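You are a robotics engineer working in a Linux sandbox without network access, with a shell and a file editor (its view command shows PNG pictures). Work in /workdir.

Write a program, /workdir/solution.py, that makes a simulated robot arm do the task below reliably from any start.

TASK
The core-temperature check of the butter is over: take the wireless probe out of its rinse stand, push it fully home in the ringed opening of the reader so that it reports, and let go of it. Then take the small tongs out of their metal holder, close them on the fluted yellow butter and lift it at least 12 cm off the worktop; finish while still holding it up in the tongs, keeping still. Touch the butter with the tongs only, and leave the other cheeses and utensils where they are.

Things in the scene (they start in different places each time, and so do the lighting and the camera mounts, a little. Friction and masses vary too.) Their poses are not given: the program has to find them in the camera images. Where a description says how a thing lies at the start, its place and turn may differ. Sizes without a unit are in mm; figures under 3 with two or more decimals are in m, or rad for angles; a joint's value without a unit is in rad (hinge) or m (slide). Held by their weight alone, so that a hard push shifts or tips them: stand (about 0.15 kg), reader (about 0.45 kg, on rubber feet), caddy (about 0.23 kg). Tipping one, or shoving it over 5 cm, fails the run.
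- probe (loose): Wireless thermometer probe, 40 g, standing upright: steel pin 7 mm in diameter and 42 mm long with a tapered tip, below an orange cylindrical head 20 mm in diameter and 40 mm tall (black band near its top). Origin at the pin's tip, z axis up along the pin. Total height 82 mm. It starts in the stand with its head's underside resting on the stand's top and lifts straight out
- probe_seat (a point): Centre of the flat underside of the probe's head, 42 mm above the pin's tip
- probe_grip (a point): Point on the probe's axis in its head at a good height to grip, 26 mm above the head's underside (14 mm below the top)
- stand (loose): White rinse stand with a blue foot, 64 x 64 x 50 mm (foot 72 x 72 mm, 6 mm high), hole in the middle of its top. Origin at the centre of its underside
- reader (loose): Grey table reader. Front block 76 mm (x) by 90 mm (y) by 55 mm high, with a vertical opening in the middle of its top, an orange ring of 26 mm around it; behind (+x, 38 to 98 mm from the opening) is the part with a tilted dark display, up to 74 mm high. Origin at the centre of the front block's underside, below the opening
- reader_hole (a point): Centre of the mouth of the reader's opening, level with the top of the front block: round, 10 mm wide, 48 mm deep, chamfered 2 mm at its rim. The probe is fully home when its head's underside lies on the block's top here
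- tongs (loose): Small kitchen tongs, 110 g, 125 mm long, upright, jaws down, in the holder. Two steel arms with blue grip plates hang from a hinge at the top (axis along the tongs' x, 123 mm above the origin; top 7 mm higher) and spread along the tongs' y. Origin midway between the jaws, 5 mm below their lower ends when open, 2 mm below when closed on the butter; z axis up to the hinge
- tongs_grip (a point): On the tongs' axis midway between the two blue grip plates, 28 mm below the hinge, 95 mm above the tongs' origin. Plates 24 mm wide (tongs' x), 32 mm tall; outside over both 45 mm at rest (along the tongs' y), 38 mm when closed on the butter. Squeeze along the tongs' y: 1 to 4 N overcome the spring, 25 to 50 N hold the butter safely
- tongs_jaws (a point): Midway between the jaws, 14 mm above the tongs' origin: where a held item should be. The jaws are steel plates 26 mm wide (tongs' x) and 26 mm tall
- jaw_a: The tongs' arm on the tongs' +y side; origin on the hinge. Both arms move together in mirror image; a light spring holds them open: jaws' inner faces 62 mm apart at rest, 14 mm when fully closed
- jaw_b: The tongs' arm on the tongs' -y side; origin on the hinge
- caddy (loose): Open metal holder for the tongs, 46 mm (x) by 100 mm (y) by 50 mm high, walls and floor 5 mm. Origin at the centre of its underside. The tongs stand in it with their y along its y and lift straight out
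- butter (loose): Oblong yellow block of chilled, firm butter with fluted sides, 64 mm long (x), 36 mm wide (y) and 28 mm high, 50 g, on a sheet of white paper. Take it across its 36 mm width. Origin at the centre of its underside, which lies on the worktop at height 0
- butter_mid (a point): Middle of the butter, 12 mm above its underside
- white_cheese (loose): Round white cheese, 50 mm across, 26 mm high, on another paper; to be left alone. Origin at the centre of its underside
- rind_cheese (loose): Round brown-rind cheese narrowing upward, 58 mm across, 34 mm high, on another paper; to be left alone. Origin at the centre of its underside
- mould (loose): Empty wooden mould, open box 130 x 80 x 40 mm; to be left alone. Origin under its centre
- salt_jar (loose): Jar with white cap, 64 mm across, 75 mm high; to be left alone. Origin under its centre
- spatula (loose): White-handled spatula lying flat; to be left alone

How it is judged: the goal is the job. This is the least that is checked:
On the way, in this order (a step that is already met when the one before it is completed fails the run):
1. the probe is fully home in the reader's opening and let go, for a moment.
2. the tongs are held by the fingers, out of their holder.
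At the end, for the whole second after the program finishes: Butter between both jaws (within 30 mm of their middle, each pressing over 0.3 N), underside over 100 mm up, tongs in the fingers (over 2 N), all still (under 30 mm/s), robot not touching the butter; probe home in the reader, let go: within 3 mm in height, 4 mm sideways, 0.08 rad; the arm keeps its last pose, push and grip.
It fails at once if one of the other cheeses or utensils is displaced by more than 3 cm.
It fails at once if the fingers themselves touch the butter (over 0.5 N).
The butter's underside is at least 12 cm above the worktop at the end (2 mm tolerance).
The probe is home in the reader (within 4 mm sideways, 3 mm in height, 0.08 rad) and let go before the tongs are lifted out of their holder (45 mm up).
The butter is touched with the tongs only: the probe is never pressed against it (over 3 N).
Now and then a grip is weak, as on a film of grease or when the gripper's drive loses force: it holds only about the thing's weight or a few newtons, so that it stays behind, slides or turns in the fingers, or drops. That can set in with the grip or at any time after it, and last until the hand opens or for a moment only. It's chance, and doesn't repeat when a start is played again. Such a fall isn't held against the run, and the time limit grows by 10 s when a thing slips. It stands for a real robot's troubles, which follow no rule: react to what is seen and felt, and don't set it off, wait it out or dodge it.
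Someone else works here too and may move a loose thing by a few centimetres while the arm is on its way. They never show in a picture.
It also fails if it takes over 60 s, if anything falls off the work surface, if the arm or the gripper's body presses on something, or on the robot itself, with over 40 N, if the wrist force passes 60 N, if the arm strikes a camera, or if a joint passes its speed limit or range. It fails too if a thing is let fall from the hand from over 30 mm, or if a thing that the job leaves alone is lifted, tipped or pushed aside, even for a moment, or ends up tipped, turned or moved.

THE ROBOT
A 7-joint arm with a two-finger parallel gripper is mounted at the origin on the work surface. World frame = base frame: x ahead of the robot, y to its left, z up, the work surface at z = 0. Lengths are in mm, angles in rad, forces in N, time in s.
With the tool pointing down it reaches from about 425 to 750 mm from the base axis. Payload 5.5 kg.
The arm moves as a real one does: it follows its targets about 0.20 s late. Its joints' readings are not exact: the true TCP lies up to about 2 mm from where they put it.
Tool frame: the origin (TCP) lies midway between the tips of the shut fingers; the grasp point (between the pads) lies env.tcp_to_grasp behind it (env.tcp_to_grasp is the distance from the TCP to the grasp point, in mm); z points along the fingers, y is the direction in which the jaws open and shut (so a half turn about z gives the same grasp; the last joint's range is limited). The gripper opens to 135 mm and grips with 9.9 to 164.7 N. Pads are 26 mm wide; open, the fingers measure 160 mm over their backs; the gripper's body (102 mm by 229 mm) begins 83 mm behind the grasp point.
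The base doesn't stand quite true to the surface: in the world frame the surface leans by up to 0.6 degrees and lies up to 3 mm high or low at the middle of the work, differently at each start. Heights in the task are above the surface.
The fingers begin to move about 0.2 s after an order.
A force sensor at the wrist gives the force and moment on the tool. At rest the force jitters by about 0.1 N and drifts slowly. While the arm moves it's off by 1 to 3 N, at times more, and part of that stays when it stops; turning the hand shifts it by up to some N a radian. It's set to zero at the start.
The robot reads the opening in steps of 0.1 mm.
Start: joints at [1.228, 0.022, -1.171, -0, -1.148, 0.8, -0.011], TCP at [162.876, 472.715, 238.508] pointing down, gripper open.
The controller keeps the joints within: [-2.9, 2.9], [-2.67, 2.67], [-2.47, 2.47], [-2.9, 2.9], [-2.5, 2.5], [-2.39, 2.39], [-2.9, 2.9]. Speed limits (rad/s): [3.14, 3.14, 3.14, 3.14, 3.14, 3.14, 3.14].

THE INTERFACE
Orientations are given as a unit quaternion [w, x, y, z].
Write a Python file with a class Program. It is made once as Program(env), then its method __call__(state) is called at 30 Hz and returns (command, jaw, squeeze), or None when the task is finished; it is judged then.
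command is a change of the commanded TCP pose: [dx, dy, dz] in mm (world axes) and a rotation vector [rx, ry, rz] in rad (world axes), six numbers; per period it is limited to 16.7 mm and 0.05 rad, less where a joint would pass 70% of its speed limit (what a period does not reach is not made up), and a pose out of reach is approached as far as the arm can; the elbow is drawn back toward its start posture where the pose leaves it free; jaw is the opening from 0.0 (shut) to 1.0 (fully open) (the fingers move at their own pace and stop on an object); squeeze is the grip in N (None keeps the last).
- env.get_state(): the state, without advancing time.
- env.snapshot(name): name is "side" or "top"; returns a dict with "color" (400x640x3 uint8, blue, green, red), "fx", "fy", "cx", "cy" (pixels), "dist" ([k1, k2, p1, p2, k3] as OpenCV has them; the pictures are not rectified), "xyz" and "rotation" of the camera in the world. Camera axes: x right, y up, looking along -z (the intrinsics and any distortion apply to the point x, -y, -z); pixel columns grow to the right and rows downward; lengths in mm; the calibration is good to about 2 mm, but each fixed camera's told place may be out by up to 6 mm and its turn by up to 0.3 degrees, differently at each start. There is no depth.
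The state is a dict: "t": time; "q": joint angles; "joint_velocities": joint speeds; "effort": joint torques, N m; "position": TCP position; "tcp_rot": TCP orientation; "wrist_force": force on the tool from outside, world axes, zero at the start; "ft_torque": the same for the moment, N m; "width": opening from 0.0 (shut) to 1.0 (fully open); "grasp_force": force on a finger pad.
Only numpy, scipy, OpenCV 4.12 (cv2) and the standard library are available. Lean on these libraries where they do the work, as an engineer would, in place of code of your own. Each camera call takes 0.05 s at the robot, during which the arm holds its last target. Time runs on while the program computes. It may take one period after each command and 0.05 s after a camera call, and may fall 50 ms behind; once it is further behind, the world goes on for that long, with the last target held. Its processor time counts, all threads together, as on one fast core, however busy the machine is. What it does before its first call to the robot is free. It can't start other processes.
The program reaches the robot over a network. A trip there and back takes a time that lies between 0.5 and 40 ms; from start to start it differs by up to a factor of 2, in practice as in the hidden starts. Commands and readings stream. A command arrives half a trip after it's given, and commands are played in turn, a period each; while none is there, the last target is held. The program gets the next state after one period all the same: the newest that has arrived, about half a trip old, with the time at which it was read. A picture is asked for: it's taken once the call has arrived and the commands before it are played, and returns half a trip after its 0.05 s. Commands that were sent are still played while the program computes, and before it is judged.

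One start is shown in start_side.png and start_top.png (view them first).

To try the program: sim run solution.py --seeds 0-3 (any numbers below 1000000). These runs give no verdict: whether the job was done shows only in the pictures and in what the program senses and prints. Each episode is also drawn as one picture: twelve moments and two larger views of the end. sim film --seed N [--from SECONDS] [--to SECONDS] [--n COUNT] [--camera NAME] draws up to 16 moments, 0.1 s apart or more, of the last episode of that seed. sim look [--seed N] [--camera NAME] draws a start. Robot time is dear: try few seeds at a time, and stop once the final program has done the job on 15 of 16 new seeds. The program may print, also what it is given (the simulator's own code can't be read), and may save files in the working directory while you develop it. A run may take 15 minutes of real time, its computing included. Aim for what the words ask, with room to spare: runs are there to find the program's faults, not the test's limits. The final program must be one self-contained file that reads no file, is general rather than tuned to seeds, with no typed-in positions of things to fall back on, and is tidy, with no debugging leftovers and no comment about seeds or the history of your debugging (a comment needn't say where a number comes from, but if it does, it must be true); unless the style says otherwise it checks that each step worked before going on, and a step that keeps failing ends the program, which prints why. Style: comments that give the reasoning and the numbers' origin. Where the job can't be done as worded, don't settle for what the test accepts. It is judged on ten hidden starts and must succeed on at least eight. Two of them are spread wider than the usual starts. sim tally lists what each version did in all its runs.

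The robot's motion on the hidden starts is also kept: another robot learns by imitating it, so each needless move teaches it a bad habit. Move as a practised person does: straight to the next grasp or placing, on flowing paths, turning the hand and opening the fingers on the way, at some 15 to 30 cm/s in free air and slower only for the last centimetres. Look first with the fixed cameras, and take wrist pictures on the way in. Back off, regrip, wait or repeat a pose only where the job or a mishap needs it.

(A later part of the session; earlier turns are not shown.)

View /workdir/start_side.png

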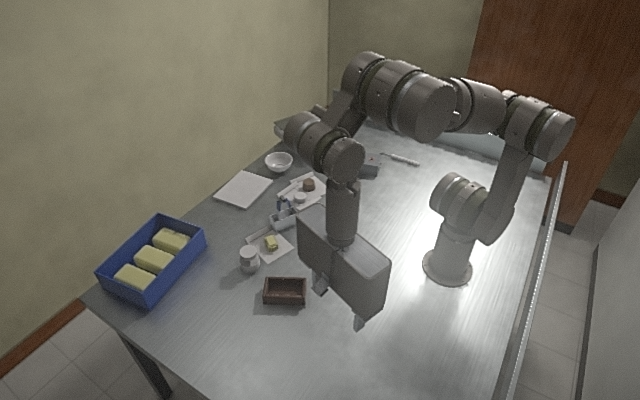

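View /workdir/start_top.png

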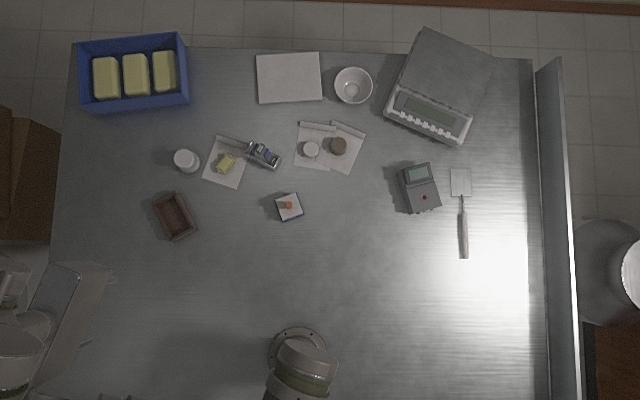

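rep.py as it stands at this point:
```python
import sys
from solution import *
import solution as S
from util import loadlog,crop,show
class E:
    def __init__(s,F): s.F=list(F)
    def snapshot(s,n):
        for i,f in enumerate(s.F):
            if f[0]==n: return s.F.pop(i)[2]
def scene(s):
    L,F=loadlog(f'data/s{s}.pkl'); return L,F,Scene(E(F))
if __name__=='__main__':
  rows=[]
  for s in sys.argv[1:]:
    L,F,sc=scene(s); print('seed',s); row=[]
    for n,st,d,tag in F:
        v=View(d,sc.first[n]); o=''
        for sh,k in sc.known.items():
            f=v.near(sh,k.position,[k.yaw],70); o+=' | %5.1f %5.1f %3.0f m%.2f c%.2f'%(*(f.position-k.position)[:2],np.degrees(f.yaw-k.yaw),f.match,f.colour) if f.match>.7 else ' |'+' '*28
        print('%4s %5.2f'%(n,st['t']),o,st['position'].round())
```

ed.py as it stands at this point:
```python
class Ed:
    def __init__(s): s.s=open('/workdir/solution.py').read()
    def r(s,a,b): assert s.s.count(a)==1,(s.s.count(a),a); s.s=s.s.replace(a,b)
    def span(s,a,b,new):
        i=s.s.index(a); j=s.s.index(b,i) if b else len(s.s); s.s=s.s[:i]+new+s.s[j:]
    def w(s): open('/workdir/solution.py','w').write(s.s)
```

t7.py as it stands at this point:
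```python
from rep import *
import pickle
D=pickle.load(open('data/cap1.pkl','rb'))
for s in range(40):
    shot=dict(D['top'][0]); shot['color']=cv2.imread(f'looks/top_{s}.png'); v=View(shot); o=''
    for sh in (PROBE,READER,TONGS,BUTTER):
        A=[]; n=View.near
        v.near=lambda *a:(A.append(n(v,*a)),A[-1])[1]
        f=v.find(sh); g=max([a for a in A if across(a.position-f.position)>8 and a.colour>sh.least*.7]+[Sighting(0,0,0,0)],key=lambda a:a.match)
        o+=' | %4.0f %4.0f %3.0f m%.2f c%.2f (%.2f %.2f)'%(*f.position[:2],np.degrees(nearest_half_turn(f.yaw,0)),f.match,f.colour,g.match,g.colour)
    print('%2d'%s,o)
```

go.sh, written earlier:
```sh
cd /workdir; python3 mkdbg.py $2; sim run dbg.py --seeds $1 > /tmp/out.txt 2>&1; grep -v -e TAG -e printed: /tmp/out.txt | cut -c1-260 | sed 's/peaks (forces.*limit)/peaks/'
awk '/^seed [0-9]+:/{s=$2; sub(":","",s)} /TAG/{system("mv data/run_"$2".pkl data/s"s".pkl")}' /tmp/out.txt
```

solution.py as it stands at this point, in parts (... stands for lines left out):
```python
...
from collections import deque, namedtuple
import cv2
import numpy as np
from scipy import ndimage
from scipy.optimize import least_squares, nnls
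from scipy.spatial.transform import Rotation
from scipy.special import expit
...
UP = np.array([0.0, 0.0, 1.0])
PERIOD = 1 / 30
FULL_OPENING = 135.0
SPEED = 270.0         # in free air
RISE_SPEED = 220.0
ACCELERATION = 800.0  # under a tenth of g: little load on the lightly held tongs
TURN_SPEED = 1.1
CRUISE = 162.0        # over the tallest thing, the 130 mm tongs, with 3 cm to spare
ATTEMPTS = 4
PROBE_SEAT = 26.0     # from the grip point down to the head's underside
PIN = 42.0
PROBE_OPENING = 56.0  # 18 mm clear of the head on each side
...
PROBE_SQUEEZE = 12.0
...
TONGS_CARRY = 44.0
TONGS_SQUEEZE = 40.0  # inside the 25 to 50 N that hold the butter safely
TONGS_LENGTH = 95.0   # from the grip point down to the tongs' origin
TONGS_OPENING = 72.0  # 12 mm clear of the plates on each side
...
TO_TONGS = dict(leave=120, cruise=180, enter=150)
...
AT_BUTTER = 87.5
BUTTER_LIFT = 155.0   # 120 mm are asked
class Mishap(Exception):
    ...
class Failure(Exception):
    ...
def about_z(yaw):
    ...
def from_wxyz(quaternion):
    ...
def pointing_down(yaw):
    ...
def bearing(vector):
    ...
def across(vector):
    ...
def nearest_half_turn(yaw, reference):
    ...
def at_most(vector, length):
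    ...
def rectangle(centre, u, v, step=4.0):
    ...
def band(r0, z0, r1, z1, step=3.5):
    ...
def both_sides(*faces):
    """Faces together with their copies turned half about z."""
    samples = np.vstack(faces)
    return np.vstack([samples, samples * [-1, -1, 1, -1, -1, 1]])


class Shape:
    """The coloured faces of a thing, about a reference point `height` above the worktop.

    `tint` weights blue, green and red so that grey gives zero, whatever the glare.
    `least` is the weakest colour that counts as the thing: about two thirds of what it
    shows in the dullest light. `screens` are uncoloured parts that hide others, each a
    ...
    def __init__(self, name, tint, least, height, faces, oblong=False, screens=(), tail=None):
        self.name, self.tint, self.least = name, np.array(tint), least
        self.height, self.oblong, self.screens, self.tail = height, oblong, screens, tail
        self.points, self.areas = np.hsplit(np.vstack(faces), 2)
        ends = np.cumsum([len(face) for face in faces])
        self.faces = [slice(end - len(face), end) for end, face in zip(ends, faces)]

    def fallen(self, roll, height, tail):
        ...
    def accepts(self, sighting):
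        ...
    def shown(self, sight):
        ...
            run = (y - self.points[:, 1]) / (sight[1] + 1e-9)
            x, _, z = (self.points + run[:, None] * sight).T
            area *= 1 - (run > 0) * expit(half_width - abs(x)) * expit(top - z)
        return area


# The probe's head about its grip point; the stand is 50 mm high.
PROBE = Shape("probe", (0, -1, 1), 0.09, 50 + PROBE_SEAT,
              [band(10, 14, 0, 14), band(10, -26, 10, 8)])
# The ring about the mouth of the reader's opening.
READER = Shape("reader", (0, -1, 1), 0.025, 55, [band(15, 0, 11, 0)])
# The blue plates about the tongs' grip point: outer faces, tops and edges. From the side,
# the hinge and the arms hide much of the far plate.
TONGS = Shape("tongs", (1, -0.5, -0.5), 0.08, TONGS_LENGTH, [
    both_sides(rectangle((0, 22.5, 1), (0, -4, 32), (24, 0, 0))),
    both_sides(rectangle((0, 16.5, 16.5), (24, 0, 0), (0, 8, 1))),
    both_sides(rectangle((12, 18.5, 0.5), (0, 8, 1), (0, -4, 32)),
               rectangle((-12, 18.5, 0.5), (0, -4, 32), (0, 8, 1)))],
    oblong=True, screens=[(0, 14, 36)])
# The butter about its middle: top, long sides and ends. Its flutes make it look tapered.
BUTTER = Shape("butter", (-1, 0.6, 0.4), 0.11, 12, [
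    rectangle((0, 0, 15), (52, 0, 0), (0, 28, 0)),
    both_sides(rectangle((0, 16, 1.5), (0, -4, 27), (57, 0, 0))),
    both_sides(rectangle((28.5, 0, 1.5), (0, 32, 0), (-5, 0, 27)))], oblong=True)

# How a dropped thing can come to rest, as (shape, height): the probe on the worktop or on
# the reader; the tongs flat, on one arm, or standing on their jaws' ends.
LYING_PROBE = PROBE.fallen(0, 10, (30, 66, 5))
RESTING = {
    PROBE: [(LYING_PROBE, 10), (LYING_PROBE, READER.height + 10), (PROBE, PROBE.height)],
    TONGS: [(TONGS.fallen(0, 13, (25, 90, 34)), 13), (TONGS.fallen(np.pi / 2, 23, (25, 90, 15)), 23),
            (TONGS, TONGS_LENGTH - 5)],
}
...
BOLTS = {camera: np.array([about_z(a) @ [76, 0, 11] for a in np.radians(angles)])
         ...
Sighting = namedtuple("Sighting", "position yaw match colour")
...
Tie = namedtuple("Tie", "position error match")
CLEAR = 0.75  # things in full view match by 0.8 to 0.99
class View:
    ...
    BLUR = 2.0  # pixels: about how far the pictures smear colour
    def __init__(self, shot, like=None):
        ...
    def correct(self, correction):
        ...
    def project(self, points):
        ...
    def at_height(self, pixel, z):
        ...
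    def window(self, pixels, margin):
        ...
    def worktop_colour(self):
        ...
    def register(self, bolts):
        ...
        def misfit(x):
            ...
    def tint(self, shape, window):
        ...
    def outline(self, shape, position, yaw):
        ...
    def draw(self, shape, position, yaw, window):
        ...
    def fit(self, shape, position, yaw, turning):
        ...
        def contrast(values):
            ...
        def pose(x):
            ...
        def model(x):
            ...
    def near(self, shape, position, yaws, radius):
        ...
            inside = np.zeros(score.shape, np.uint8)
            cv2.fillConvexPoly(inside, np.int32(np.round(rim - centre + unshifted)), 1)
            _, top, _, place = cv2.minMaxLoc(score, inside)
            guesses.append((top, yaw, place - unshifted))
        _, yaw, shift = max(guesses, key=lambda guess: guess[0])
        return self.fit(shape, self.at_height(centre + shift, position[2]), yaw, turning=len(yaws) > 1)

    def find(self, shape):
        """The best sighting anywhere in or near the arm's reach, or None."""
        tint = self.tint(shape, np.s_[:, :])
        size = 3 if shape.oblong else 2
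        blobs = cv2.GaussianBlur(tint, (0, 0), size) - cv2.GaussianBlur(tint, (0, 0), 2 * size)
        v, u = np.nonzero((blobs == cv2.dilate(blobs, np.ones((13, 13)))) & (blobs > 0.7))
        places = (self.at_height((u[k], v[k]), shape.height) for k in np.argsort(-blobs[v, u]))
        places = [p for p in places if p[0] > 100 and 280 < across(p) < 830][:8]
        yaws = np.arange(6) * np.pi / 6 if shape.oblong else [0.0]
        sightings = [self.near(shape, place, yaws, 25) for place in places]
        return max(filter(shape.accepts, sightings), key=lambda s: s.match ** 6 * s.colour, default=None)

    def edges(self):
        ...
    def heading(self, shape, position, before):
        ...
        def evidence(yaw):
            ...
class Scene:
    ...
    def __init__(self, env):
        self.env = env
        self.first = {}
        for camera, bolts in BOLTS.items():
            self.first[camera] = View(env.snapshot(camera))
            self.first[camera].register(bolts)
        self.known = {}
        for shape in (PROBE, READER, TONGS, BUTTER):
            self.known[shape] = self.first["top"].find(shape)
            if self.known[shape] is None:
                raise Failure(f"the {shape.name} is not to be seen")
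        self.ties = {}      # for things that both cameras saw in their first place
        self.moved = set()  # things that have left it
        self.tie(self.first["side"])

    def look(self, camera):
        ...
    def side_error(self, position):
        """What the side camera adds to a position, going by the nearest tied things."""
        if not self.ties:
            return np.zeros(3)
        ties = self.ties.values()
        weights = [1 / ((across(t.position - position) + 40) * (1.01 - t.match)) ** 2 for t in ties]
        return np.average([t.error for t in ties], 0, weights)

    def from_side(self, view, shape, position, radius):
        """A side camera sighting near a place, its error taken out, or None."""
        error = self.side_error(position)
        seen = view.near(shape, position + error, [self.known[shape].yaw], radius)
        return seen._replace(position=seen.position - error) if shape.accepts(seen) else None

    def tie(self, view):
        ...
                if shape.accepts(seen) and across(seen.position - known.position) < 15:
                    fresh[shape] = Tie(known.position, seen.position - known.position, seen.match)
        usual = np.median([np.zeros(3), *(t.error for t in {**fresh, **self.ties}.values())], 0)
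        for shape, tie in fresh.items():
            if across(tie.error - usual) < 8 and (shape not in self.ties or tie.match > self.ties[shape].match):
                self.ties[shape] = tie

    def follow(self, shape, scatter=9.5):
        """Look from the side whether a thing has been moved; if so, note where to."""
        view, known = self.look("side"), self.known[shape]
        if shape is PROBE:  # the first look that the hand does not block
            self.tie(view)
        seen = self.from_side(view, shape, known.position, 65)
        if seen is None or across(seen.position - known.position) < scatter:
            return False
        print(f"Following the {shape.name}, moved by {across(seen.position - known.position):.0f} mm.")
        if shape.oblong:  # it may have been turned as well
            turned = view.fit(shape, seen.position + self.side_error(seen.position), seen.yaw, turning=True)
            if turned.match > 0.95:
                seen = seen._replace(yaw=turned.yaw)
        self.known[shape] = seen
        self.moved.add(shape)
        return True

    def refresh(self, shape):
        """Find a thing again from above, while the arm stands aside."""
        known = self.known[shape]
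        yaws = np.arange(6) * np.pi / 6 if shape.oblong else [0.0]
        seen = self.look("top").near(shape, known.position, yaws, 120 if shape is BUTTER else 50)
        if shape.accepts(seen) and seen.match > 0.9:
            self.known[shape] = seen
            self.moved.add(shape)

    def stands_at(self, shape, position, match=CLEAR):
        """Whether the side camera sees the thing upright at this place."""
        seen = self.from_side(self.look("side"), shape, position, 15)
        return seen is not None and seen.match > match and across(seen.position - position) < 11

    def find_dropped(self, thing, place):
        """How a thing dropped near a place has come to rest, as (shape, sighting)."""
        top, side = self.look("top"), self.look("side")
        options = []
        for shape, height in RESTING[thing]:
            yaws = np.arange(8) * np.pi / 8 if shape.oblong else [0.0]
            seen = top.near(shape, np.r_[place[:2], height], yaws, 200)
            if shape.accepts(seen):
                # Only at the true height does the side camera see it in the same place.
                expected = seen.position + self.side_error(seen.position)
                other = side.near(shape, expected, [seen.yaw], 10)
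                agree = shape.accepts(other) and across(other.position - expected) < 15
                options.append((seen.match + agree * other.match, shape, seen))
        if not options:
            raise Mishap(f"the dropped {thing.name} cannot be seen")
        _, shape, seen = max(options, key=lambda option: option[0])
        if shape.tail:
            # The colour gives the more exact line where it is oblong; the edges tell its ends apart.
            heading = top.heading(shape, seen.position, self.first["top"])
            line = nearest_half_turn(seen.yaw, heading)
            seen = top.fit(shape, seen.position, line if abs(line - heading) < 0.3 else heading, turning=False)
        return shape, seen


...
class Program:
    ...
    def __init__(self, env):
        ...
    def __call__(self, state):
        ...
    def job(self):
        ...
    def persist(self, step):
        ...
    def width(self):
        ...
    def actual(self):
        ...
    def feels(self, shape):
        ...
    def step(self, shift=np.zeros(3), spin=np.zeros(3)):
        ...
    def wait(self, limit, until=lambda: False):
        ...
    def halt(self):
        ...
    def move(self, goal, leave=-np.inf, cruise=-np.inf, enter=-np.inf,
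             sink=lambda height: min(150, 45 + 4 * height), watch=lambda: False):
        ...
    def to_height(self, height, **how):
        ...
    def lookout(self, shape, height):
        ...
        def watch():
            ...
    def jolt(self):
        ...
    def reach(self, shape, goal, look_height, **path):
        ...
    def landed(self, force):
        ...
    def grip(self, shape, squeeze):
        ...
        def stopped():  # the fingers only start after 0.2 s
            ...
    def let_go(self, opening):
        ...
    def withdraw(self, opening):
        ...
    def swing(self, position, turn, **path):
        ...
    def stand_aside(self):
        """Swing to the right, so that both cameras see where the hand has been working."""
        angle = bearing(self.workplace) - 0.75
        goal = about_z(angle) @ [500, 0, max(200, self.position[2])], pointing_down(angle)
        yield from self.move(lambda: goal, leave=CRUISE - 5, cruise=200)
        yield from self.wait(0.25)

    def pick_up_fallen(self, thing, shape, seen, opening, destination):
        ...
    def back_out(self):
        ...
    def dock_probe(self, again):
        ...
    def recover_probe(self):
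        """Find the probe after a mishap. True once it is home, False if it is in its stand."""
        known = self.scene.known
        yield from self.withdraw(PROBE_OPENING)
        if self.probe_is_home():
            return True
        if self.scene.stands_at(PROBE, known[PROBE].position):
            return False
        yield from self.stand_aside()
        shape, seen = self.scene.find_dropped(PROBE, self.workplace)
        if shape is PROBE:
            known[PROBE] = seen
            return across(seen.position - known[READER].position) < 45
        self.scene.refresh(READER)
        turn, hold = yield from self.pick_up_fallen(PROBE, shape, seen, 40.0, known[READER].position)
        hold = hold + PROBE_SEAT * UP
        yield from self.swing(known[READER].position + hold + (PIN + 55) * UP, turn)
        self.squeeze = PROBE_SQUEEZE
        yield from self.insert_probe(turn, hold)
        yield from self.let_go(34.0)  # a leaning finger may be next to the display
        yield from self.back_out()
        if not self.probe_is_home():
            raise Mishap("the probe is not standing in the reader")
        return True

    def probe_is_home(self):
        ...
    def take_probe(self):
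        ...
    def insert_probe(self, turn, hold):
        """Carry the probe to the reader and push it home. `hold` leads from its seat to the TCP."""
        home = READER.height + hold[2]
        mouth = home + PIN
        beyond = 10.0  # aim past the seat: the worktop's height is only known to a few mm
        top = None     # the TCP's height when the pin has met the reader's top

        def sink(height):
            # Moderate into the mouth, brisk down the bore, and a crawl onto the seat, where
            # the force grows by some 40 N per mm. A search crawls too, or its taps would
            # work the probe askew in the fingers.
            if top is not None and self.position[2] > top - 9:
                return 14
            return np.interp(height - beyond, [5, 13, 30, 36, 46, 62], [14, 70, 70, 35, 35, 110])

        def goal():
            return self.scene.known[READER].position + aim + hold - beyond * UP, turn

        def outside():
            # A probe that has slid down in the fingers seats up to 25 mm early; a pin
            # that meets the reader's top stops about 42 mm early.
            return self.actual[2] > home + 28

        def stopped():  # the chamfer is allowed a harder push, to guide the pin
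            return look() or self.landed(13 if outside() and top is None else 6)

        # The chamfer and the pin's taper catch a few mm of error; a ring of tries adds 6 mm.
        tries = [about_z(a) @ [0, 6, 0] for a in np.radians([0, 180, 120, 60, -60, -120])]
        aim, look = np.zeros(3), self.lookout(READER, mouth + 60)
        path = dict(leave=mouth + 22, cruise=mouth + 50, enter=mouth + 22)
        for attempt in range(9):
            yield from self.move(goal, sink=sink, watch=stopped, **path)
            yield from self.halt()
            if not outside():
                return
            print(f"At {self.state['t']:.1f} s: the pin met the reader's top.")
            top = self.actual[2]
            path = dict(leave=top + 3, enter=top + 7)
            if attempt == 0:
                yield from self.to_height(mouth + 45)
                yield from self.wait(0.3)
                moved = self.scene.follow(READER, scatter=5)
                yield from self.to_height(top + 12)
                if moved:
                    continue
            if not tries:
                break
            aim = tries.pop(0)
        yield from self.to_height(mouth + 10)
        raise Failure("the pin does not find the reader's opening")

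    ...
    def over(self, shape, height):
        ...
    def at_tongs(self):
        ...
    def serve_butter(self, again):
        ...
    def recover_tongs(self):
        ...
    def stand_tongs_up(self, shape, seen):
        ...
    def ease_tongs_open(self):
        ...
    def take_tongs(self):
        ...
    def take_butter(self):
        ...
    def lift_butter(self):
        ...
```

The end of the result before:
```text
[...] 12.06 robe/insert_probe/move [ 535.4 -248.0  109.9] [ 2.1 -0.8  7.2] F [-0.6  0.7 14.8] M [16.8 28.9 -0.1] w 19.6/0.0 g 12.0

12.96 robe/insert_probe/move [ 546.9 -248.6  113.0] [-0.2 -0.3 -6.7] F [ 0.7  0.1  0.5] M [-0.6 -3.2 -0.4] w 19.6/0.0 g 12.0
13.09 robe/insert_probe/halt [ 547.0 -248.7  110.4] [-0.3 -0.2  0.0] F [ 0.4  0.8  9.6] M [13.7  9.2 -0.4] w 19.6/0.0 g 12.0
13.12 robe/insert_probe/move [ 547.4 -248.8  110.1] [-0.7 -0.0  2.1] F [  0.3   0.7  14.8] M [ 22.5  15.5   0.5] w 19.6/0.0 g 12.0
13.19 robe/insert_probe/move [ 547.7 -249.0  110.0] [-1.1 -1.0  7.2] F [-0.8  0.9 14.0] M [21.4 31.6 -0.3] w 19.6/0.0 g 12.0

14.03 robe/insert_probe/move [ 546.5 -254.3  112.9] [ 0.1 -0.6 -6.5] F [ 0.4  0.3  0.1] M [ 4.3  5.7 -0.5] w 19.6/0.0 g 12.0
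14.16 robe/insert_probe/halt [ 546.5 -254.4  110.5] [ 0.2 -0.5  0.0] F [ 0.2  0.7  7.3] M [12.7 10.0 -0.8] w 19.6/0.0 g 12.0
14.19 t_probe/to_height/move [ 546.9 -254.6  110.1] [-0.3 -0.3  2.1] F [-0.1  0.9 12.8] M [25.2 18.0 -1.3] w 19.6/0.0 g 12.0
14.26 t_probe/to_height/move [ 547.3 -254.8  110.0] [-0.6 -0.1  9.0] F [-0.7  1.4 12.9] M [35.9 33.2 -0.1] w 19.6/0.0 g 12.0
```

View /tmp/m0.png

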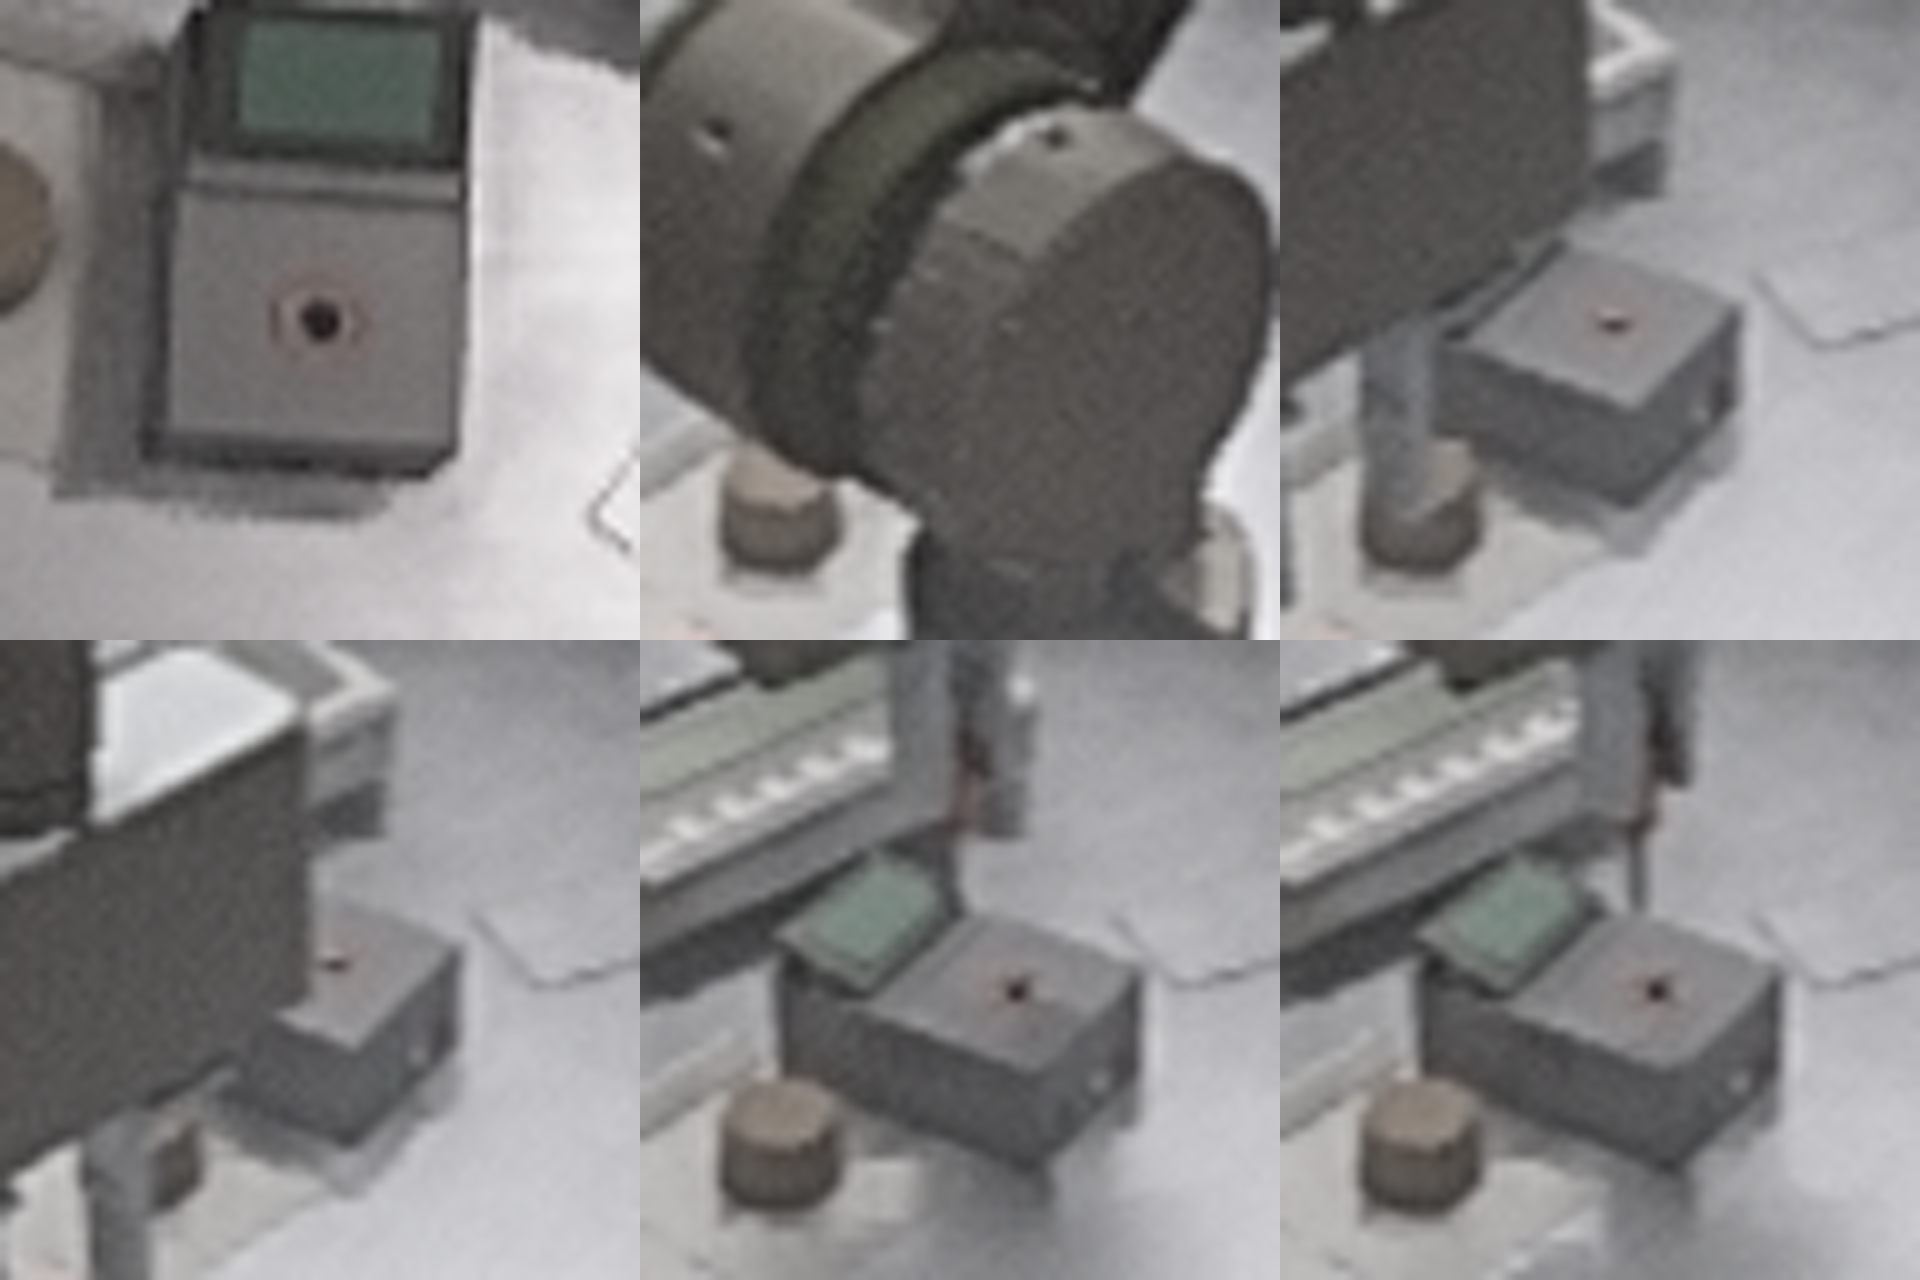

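```bash
cd /workdir; export OMP_NUM_THREADS=1; cat > t9.py <<'E'
from rep import *
np.set_printoptions(precision=1,suppress=True,linewidth=200)
def disp(l=34,w=56,rise=10,h=68): return Shape('display',(0,1,-1),.03,h,[rectangle((0,0,0),(l,0,rise),(0,w,0))],oblong=True)
SC={s:scene(s) for s in (1,2,3,4,5,6,8,109,110,11,12,13,14,102)}
def top(v,sh,k): return v.near(sh,np.r_[k.position[:2],sh.height],np.arange(6)*np.pi/6,85)
for kw in ({},dict(l=30),dict(l=38),dict(w=52),dict(w=60),dict(rise=0),dict(rise=16),dict(h=62)):
    sh=disp(**kw); o=[]
    for s in (1,4,5,6,11,12,14):
        L,F,sc=SC[s]; k=sc.known[READER]; d=top(sc.first['top'],sh,k); v=View([f for f in F if f[0]=='side'][3][2],sc.first['side']); e=v.fit(sh,d.position,d.yaw,True); e=v.fit(sh,e.position,e.yaw,True)
        o.append([100*d.match,100*e.match,*(e.position-d.position)[:2],np.degrees(e.yaw-d.yaw),across(d.position-k.position),np.degrees(nearest_half_turn(d.yaw-bearing(d.position-k.position),0)),100*e.colour])
    print(kw,np.mean(o,0),np.std(o,0))
sh=disp()
for s,(L,F,sc) in SC.items():
    k=sc.known[READER]; d=top(sc.first['top'],sh,k); print('seed',s)
    for f in F[1:]:
        v=View(f[2],sc.first[f[0]]); e=v.near(sh,d.position,[d.yaw],65); e2=v.fit(sh,e.position,e.yaw,True); r=v.near(READER,k.position,[0],50)
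        if e.match>.9 and (f[1]['t']<9 or f[0]=='top') and s in(2,3,8,109,13,102,6,1): print('  ',f[0],'%.1f'%f[1]['t'],(e.position-d.position)[:2],'%.3f c%.2f'%(e.match,e.colour),'yaw %.1f'%np.degrees(e2.yaw-d.yaw),'ring',(r.position-k.position)[:2],'%.2f'%r.match)
E
python3 t9.py
```

```text
{} [97.3 95.4  2.3 -1.2 -1.6 71.2 -0.8 18. ] [0.6 5.4 1.9 3.  4.6 0.5 1.  6.9]
{'l': 30} [97.2 95.6  2.3 -1.2 -2.1 71.2 -0.6 18.2] [1.  5.  1.9 3.  3.5 0.5 1.  6.9]
{'l': 38} [94.5 94.   2.5 -1.2 -0.1 71.1 -0.7 18. ] [1.3 6.  2.  3.  6.6 0.5 1.  7. ]
{'w': 52} [92.5 94.9  2.3 -1.2 -4.5 71.2 -1.1 18. ] [1.  5.1 1.9 3.  5.  0.5 1.4 6.9]
{'w': 60} [99.  95.3  2.4 -1.2  0.8 71.2 -0.4 17.9] [0.3 5.9 1.9 3.1 4.5 0.5 0.8 6.8]
{'rise': 0} [97.7 96.1  2.3 -1.2  2.9 71.2 -0.4 18.5] [0.7 4.8 1.8 3.  2.4 0.5 0.7 7.1]
{'rise': 16} [96.7 93.7  2.4 -1.2 -1.  71.2 -0.9 17.6] [ 0.6  6.1  2.   3.1 13.2  0.5  1.3  6.7]
{'h': 62} [97.1 95.5  5.1 -7.4 -1.8 72.2  0.1 18.1] [0.7 5.3 1.9 3.  4.6 0.4 1.2 6.9]
seed 1
   top 2.0 [-0.2  0.6] 0.977 c0.18 yaw 0.2 ring [-0.   0.2] 0.97
   side 3.2 [0.8 0. ] 0.989 c0.21 yaw -4.9 ring [-1.5  3.3] 0.95
   side 3.7 [ 0.7 -0.2] 0.982 c0.20 yaw -5.3 ring [-1.3  2.8] 0.95
   side 5.5 [1.2 0.9] 0.988 c0.22 yaw -2.9 ring [1.1 1.6] 0.93
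   top 8.8 [0.4 0.4] 0.978 c0.18 yaw -0.1 ring [ 2.  -0.9] 0.63
   top 12.5 [0.6 0. ] 0.976 c0.17 yaw 0.6 ring [ 2.4 -1.1] 0.60
seed 2
   top 1.9 [-0.  -0.2] 0.964 c0.17 yaw -0.0 ring [0.  0.3] 0.96
   side 5.7 [15.7 -8.1] 0.957 c0.21 yaw -0.8 ring [ 14.8 -11. ] 0.93
seed 3
   side 0.0 [-0.5  0.4] 0.990 c0.22 yaw -4.2 ring [-0.2  0.1] 0.98
   top 2.2 [-0.  -0.1] 0.966 c0.20 yaw -0.2 ring [0.3 0. ] 0.97
   side 3.4 [ 0.3 -0. ] 0.987 c0.20 yaw -5.1 ring [0.4 1.1] 0.97
   side 3.9 [-13.3  22. ] 0.990 c0.19 yaw -4.4 ring [-11.8  20.8] 0.97
   side 6.1 [-13.5  22.9] 0.987 c0.22 yaw -4.2 ring [-11.7  21.1] 0.97
seed 4
seed 5
seed 6
   top 1.8 [-0.  -0.1] 0.968 c0.16 yaw 0.6 ring [-0.3  0. ] 0.96
   side 5.5 [ 2.1 -5.7] 0.971 c0.23 yaw -6.3 ring [ 1.3 -7.1] 0.93
   top 9.0 [1.5 1.1] 0.966 c0.17 yaw 1.3 ring [ 3.  -0.9] 0.66
   top 12.5 [1.5 1. ] 0.967 c0.17 yaw 0.7 ring [ 3.  -0.9] 0.66
seed 8
   side 3.2 [0.5 0.2] 0.987 c0.17 yaw -5.2 ring [ 1.1 -2.9] 0.95
   side 5.8 [ 8.5 10.4] 0.985 c0.16 yaw -1.8 ring [ 9.1 11.7] 0.98
seed 109
   side 3.1 [0.7 3.3] 0.945 c0.17 yaw 5.0 ring [1.3 5.6] 0.97
   side 3.7 [0.7 3.4] 0.947 c0.18 yaw 5.3 ring [1.3 5.4] 0.97
   side 5.7 [0.7 3.4] 0.950 c0.17 yaw 4.4 ring [1.2 3.9] 0.98
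   side 5.7 [0.7 3.4] 0.944 c0.17 yaw 7.1 ring [1.3 4.5] 0.98
   side 6.1 [0.5 3.5] 0.942 c0.17 yaw 4.0 ring [1.3 5.1] 0.97
   side 6.7 [0.7 3.4] 0.946 c0.18 yaw 4.8 ring [1.5 4.9] 0.97
seed 110
seed 11
seed 12
seed 13
   side 3.3 [1.8 0.9] 0.987 c0.22 yaw -3.2 ring [0.5 0.8] 0.98
   side 3.8 [-15.2 -26.4] 0.980 c0.21 yaw -3.3 ring [-14.5 -25.1] 0.98
   side 5.8 [-15.3 -26.2] 0.981 c0.19 yaw -4.1 ring [-14.5 -25. ] 0.98
seed 14
seed 102
   side 5.7 [-27.9   8. ] 0.984 c0.11 yaw -5.5 ring [-24.6  11.5] 0.92
   side 7.5 [-27.8   8.5] 0.987 c0.11 yaw -4.9 ring [-25.5  11.3] 0.93
```

```bash
cd /workdir; export OMP_NUM_THREADS=1; python3 - <<'E'
from ed import Ed
e=Ed()
e.r("# The blue plates about",'''# The reader's display, which looks green; its middle is 71 mm behind the opening.
DISPLAY = Shape("display", (0, 1, -1), 0.05, 68, [rectangle((0, 0, 0), (33, 0, 4), (0, 60, 0))], oblong=True)
# The blue plates about''')
e.r("0.09, 50 +","0.05, 50 +"); e.r("0.08, TONGS_LENGTH","0.04, TONGS_LENGTH"); e.r("0.11, 12, [","0.09, 12, ["); e.r("0.025, 55","0.02, 55")
e.r("about two thirds of what it\n    shows in the dullest light.","about half of what it\n    shows in the worst glare.")
e.r('''        self.ties = {}      #''','''        behind = np.r_[self.known[READER].position[:2], DISPLAY.height]
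        self.known[DISPLAY] = self.first["top"].near(DISPLAY, behind, DISPLAY.yaws, 85)
        self.ties = {}      #''')
e.r("        self.points, self.areas = np.hsplit","        self.yaws = np.arange(6) * np.pi / 6 if oblong else [0.0]  # to try when its turn is unknown\n        self.points, self.areas = np.hsplit")
e.r("        yaws = np.arange(6) * np.pi / 6 if shape.oblong else [0.0]\n        sightings = [self.near(shape, place, yaws, 25)","        sightings = [self.near(shape, place, shape.yaws, 25)")
e.r("            yaws = np.arange(8) * np.pi / 8 if shape.oblong else [0.0]\n",""); e.r("height], yaws, 200)","height], shape.yaws, 200)")
e.span("        ties = self.ties.values()","    def from_side",'''        # From the side the ring is under a pixel thick and scatters by 3 mm, so it counts for less.
        weights = [(0.25 if shape is READER else 1) / ((across(t.position - position) + 70) * (1.01 - t.match)) ** 2
                   for shape, t in self.ties.items()]
        return np.average([t.error for t in self.ties.values()], 0, weights)

''')
e.r('''known.position, 65)
        if seen is None or''','''known.position, 65)
        display = self.from_side(view, DISPLAY, self.known[DISPLAY].position, 65) if shape is READER else None
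        if display and display.match > 0.9:
            # The large display shows a shift more exactly than the thin ring, unless the two
            # disagree, which means that the reader was turned.
            shifted = known.position + display.position - self.known[DISPLAY].position
            if seen is None:
                seen = known._replace(position=shifted)
            elif across(seen.position - shifted) < 9:
                seen = seen._replace(position=0.8 * shifted + 0.2 * seen.position)
        if seen is None or''')
e.r('''        self.known[shape] = seen
        self.moved.add(shape)
        return True
''','''        self.note(shape, seen)
        if display:
            self.note(DISPLAY, display)
        return True

    def note(self, shape, seen):
        self.known[shape] = seen
        self.moved.add(shape)
''')
e.span("    def refresh(","    def stands_at",'''    def refresh(self, *shapes):
        """Find things again from above, while the arm stands aside."""
        view = self.look("top")
        for shape in shapes:
            seen = view.near(shape, self.known[shape].position, shape.yaws, 120 if shape is BUTTER else 50)
            if shape.accepts(seen) and seen.match > 0.9:
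                self.note(shape, seen)

''')
e.r("match=CLEAR):","match=0.85):")
e.r("self.scene.refresh(READER)","self.scene.refresh(READER, DISPLAY)")
e.r('''        goal = about_z(angle) @ [500, 0, max(200, self.position[2])], pointing_down(angle)
''','''        turn = Rotation.from_rotvec((angle - bearing(self.position)) * UP) * self.turn
        goal = about_z(angle) @ [500, 0, max(200, self.position[2])], turn
''')
e.r('''        def stopped():  # the chamfer is allowed a harder push, to guide the pin
            return look() or self.landed(13 if outside() and top is None else 6)''','''        def stopped():  # the chamfer is allowed a harder push, to guide the pin
            return look() or self.landed(12 if outside() else 6)''')
e.span("        path = dict(leave=mouth + 22","        yield from self.to_height(mouth + 10)",'''        path = carry = dict(leave=mouth + 22, cruise=mouth + 50, enter=mouth + 22)
        for _ in range(12):
            yield from self.move(goal, sink=sink, watch=stopped, **path)
            unloaded = np.median(self.forces, 0)
            yield from self.halt()
            if not outside():
                return
            yield from self.wait(0.2)
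            load = self.state["wrist_force"] - unloaded
            if load[2] < 4:  # the pin is giving way down the chamfer: go with it
                aim, path = aim + at_most(load * [1, 1, 0], 1.0), {}
                continue
            print(f"At {self.state['t']:.1f} s: the pin met the reader's top.")
            first_miss, top = top is None, self.actual[2]
            path = dict(leave=top + 3, enter=top + 7)
            if first_miss:
                # Look again before searching. A reader that has moved is found best from above.
                yield from self.to_height(mouth + 45)
                yield from self.wait(0.3)
                self.scene.follow(READER, scatter=5)
                if READER in self.scene.moved:
                    yield from self.stand_aside()
                    self.scene.refresh(READER, DISPLAY)
                    tries.insert(0, np.zeros(3))
                yield from self.move(lambda: (np.r_[goal()[0][:2], top + 12], turn), **carry)
            if not tries:
                break
            aim = tries.pop(0)
''')
e.r('''< scatter:
            return False
''','''< scatter:
            return
'''); e.r("            self.note(DISPLAY, display)\n        return True\n","            self.note(DISPLAY, display)\n")
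e.w()
E
python3 t7.py | awk '{print}' | cut -c1-170 > /tmp/new.txt; sed -n '1,4p;30p;33,36p' /tmp/new.txt; awk -F'|' '{for(i=2;i<=5;i++){split($i,a," "); m=substr(a[4],2); if(m<0.93)print NR-1,i,$i}}' /tmp/new.txt
python3 - <<'E'
from rep import *
for s in (2,3,8,13,102,1,4,5,6,11,12,14):
    L,F,sc=scene(s); p=sc.known[READER].position; print('seed',s)
    sc.follow(PROBE); sc.moved.add(PROBE); sc.tie(sc.look('side')); sc.follow(READER,0); print('   ',(sc.known[READER].position-p).round(1))
    if s not in(2,3,102): sc.follow(TONGS,3); sc.follow(BUTTER,3)
E
bash go.sh 102; echo '{"aim":[0,9,0]}' > inj.json; bash go.sh 103 inj.py
```

```text
 0  |  501  -92   0 m0.99 c0.23 (0.55 0.09) |  423 -191   0 m0.93 c0.08 (0.56 0.07) |  474  251 -19 m0.97 c0.21 (0.81 0.04) |  671   36  17 m0.99 c0.22 (0.90 0.06)
 1  |  547  -47   0 m1.00 c0.27 (0.91 0.05) |  473 -206   0 m0.95 c0.09 (0.60 0.09) |  486  360  -5 m0.97 c0.29 (0.75 0.10) |  649   63   3 m0.99 c0.21 (0.70 0.15)
 2  |  439  -43   0 m0.99 c0.24 (0.90 0.06) |  527 -301   0 m0.97 c0.08 (0.49 0.04) |  470  359   5 m0.91 c0.12 (0.43 0.08) |  687  198   4 m0.99 c0.22 (0.91 0.07)
 3  |  550 -149   0 m0.99 c0.27 (0.56 0.06) |  357 -367   0 m0.97 c0.08 (0.74 0.04) |  528  144  23 m0.98 c0.18 (0.90 0.06) |  667  -85  29 m0.99 c0.22 (0.87 0.06)
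29  |  447  -53   0 m0.99 c0.24 (0.58 0.04) |  519 -285   0 m0.97 c0.09 (0.87 0.05) |  408  276 -18 m0.95 c0.17 (0.89 0.06) |  644 -145  16 m0.99 c0.19 (0.79 0.09)
32  |  547   54   0 m0.99 c0.24 (0.47 0.05) |  364 -335   0 m0.98 c0.09 (0.56 0.07) |  449  276   2 m0.87 c0.13 (0.82 0.08) |  608  178  27 m0.99 c0.20 (0.90 0.08)
33  |  537  -60   0 m1.00 c0.29 (0.55 0.08) |  347 -277   0 m0.94 c0.09 (0.77 0.04) |  543  234  17 m0.93 c0.18 (0.90 0.10) |  669 -285  19 m0.99 c0.20 (0.74 0.07)
34  |  539   96   0 m0.99 c0.22 (0.52 0.06) |  463 -307   0 m0.98 c0.07 (0.82 0.03) |  430  310  27 m0.99 c0.27 (0.77 0.06) |  621  277  -9 m0.99 c0.18 (0.66 0.12)
35  |  559  -33   0 m0.99 c0.25 (0.81 0.04) |  382 -333   0 m0.96 c0.08 (0.67 0.03) |  491  160 -25 m0.98 c0.26 (0.44 0.21) |  615   83  11 m0.99 c0.18 (0.86 0.09)
2 4   470  359   5 m0.91 c0.12 (0.43 0.08) 
5 4   537  206  15 m0.91 c0.20 (0.26 0.04) 
32 4   449  276   2 m0.87 c0.13 (0.82 0.08) 
seed 2
Following the reader, moved by 16 mm.
    [15.6 -4.8  0. ]
seed 3
Following the reader, moved by 26 mm.
    [-13.4  22.6   0. ]
seed 8
Following the reader, moved by 13 mm.
    [ 8.2 10.4  0. ]
Following the butter, moved by 4 mm.
seed 13
Following the reader, moved by 32 mm.
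    [-16.8 -26.8  -0. ]
seed 102
Following the reader, moved by 26 mm.
    [-23.7   9.6  -0. ]
seed 1
Following the reader, moved by 1 mm.
    [0.5 0.9 0. ]
seed 4
Following the reader, moved by 2 mm.
    [-0.4 -2.   0. ]
Following the tongs, moved by 3 mm.
seed 5
Following the reader, moved by 1 mm.
    [ 0.4  0.5 -0. ]
seed 6
Following the reader, moved by 1 mm.
    [-1.1 -0.6  0. ]
Following the tongs, moved by 6 mm.
seed 11
Following the reader, moved by 2 mm.
    [-0.6 -1.5 -0. ]
seed 12
Following the reader, moved by 5 mm.
    [ 2.  -4.4  0. ]
seed 14
Following the reader, moved by 1 mm.
    [0.6 0.2 0. ]
seed 102: ran (17.62 s, 0.3 s of it while the program computed)
  peaks: {'wrist_N': 14.99, 'joint_speed': 0.2}; upsets: ['reader was moved 26 mm at 5.0 s']
    probe 539 10 0 m0.99; reader 564 -267 0 m0.96; tongs 452 212 30 m0.98; butter 681 -90 -10 m0.99; display 635 -273 -6 m0.99;
    Following the reader, moved by 25 mm.
    Done: the probe is home and the butter is held up in the tongs.
seed 102 drawn, picture: /workdir/pics/film_37_102.png
1 run
seed 103: ran (24.83 s, 0.32 s of it while the program computed)
  peaks: {'wrist_N': 19.58, 'joint_speed': 0.21}; upsets: ['reader was moved 18 mm at 5.4 s']
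    probe 547 -51 0 m0.99; reader 353 -318 0 m0.99; tongs 569 181 156 m0.95; butter 651 -264 -2 m0.99; display 423 -308 9 m0.99;
    Following the reader, moved by 17 mm.
    At 7.4 s: the pin met the reader's top.
    Done: the probe is home and the butter is held up in the tongs.
seed 103 drawn, picture: /workdir/pics/film_38_103.png
1 run
```

```bash
cd /workdir; python3 - <<'E'
from ed import Ed
e=Ed()
e.r("def find(self, shape):","def find(self, shape, not_at=None):")
e.r("        return max(filter(shape.accepts, sightings)","        if not_at is not None:\n            sightings = [s for s in sightings if across(s.position - not_at) > 65]\n        return max(filter(shape.accepts, sightings)")
e.r('''            self.known[shape] = self.first["top"].find(shape)
''','''            # The foot of the probe's stand is as blue as the tongs' plates.
            not_at = self.known[PROBE].position if shape is TONGS else None
            self.known[shape] = self.first["top"].find(shape, not_at)
''')
e.r('''scatter=9.5):
        """Look from the side whether a thing has been moved; if so, note where to."""''','''scatter=9):
        """Look from the side whether a thing has been moved; if so, note where to.

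        A difference under `scatter` is put down to this camera, and the top camera's word stands.
        """''')
e.r('''        weights = [(0.25 if shape is READER else 1) / ((across(t.position - position) + 70) * (1.01 - t.match)) ** 2
''','''        weights = [(0.25 if shape is READER else 1)
                   / ((across(t.position - position) + 70) * (1.01 - t.match)) ** 2
''')
e.w()
E
awk 'length>115' solution.py; grep -n -i -e seed -e debug -e 'open(' solution.py
sim run solution.py --seeds 200-207 | cut -c1-220 | sed 's/peaks (forces.*limit)/peaks/' | grep -v -e printed -e drawn
```

```text
908:            yield from self.ease_tongs_open()
934:            yield from self.ease_tongs_open()
940:    def ease_tongs_open(self):
seed 200: ran (17.26 s, 0.3 s of it while the program computed)
  peaks: {'wrist_N': 19.62, 'joint_speed': 0.28}
    Done: the probe is home and the butter is held up in the tongs.
seed 201: ran (19.97 s, 0.3 s of it while the program computed)
  peaks: {'wrist_N': 16.53, 'joint_speed': 0.24}
    At 4.8 s: the probe slipped.
    Done: the probe is home and the butter is held up in the tongs.
seed 202: ran (1.47 s, 0.06 s of it while the program computed)
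  peaks: {'wrist_N': 0.05, 'joint_speed': 0.0}
    Giving up: the reader is not to be seen.
seed 203: ran (17.55 s, 0.33 s of it while the program computed)
  peaks: {'wrist_N': 17.04, 'joint_speed': 0.24}; upsets: ['reader was moved 23 mm at 5.5 s']
    Following the reader, moved by 20 mm.
    Done: the probe is home and the butter is held up in the tongs.
seed 204: ran (18.69 s, 0.3 s of it while the program computed)
  peaks: {'wrist_N': 19.05, 'joint_speed': 0.28}
    Done: the probe is home and the butter is held up in the tongs.
seed 205: ran (18.35 s, 0.27 s of it while the program computed)
  peaks: {'wrist_N': 15.27, 'joint_speed': 0.22}; upsets: ['reader was moved 21 mm at 5.0 s']
    Following the reader, moved by 20 mm.
    Done: the probe is home and the butter is held up in the tongs.
seed 206: ran (16.85 s, 0.29 s of it while the program computed)
  peaks: {'wrist_N': 15.62, 'joint_speed': 0.21}; upsets: ['reader was moved 22 mm at 5.9 s']
    Following the reader, moved by 23 mm.
    Done: the probe is home and the butter is held up in the tongs.
seed 207: ran (17.93 s, 0.38 s of it while the program computed)
  peaks: {'wrist_N': 17.09, 'joint_speed': 0.21}; upsets: ['reader was moved 16 mm at 5.0 s']
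    Following the reader, moved by 16 mm.
    Done: the probe is home and the butter is held up in the tongs.
8 run
```

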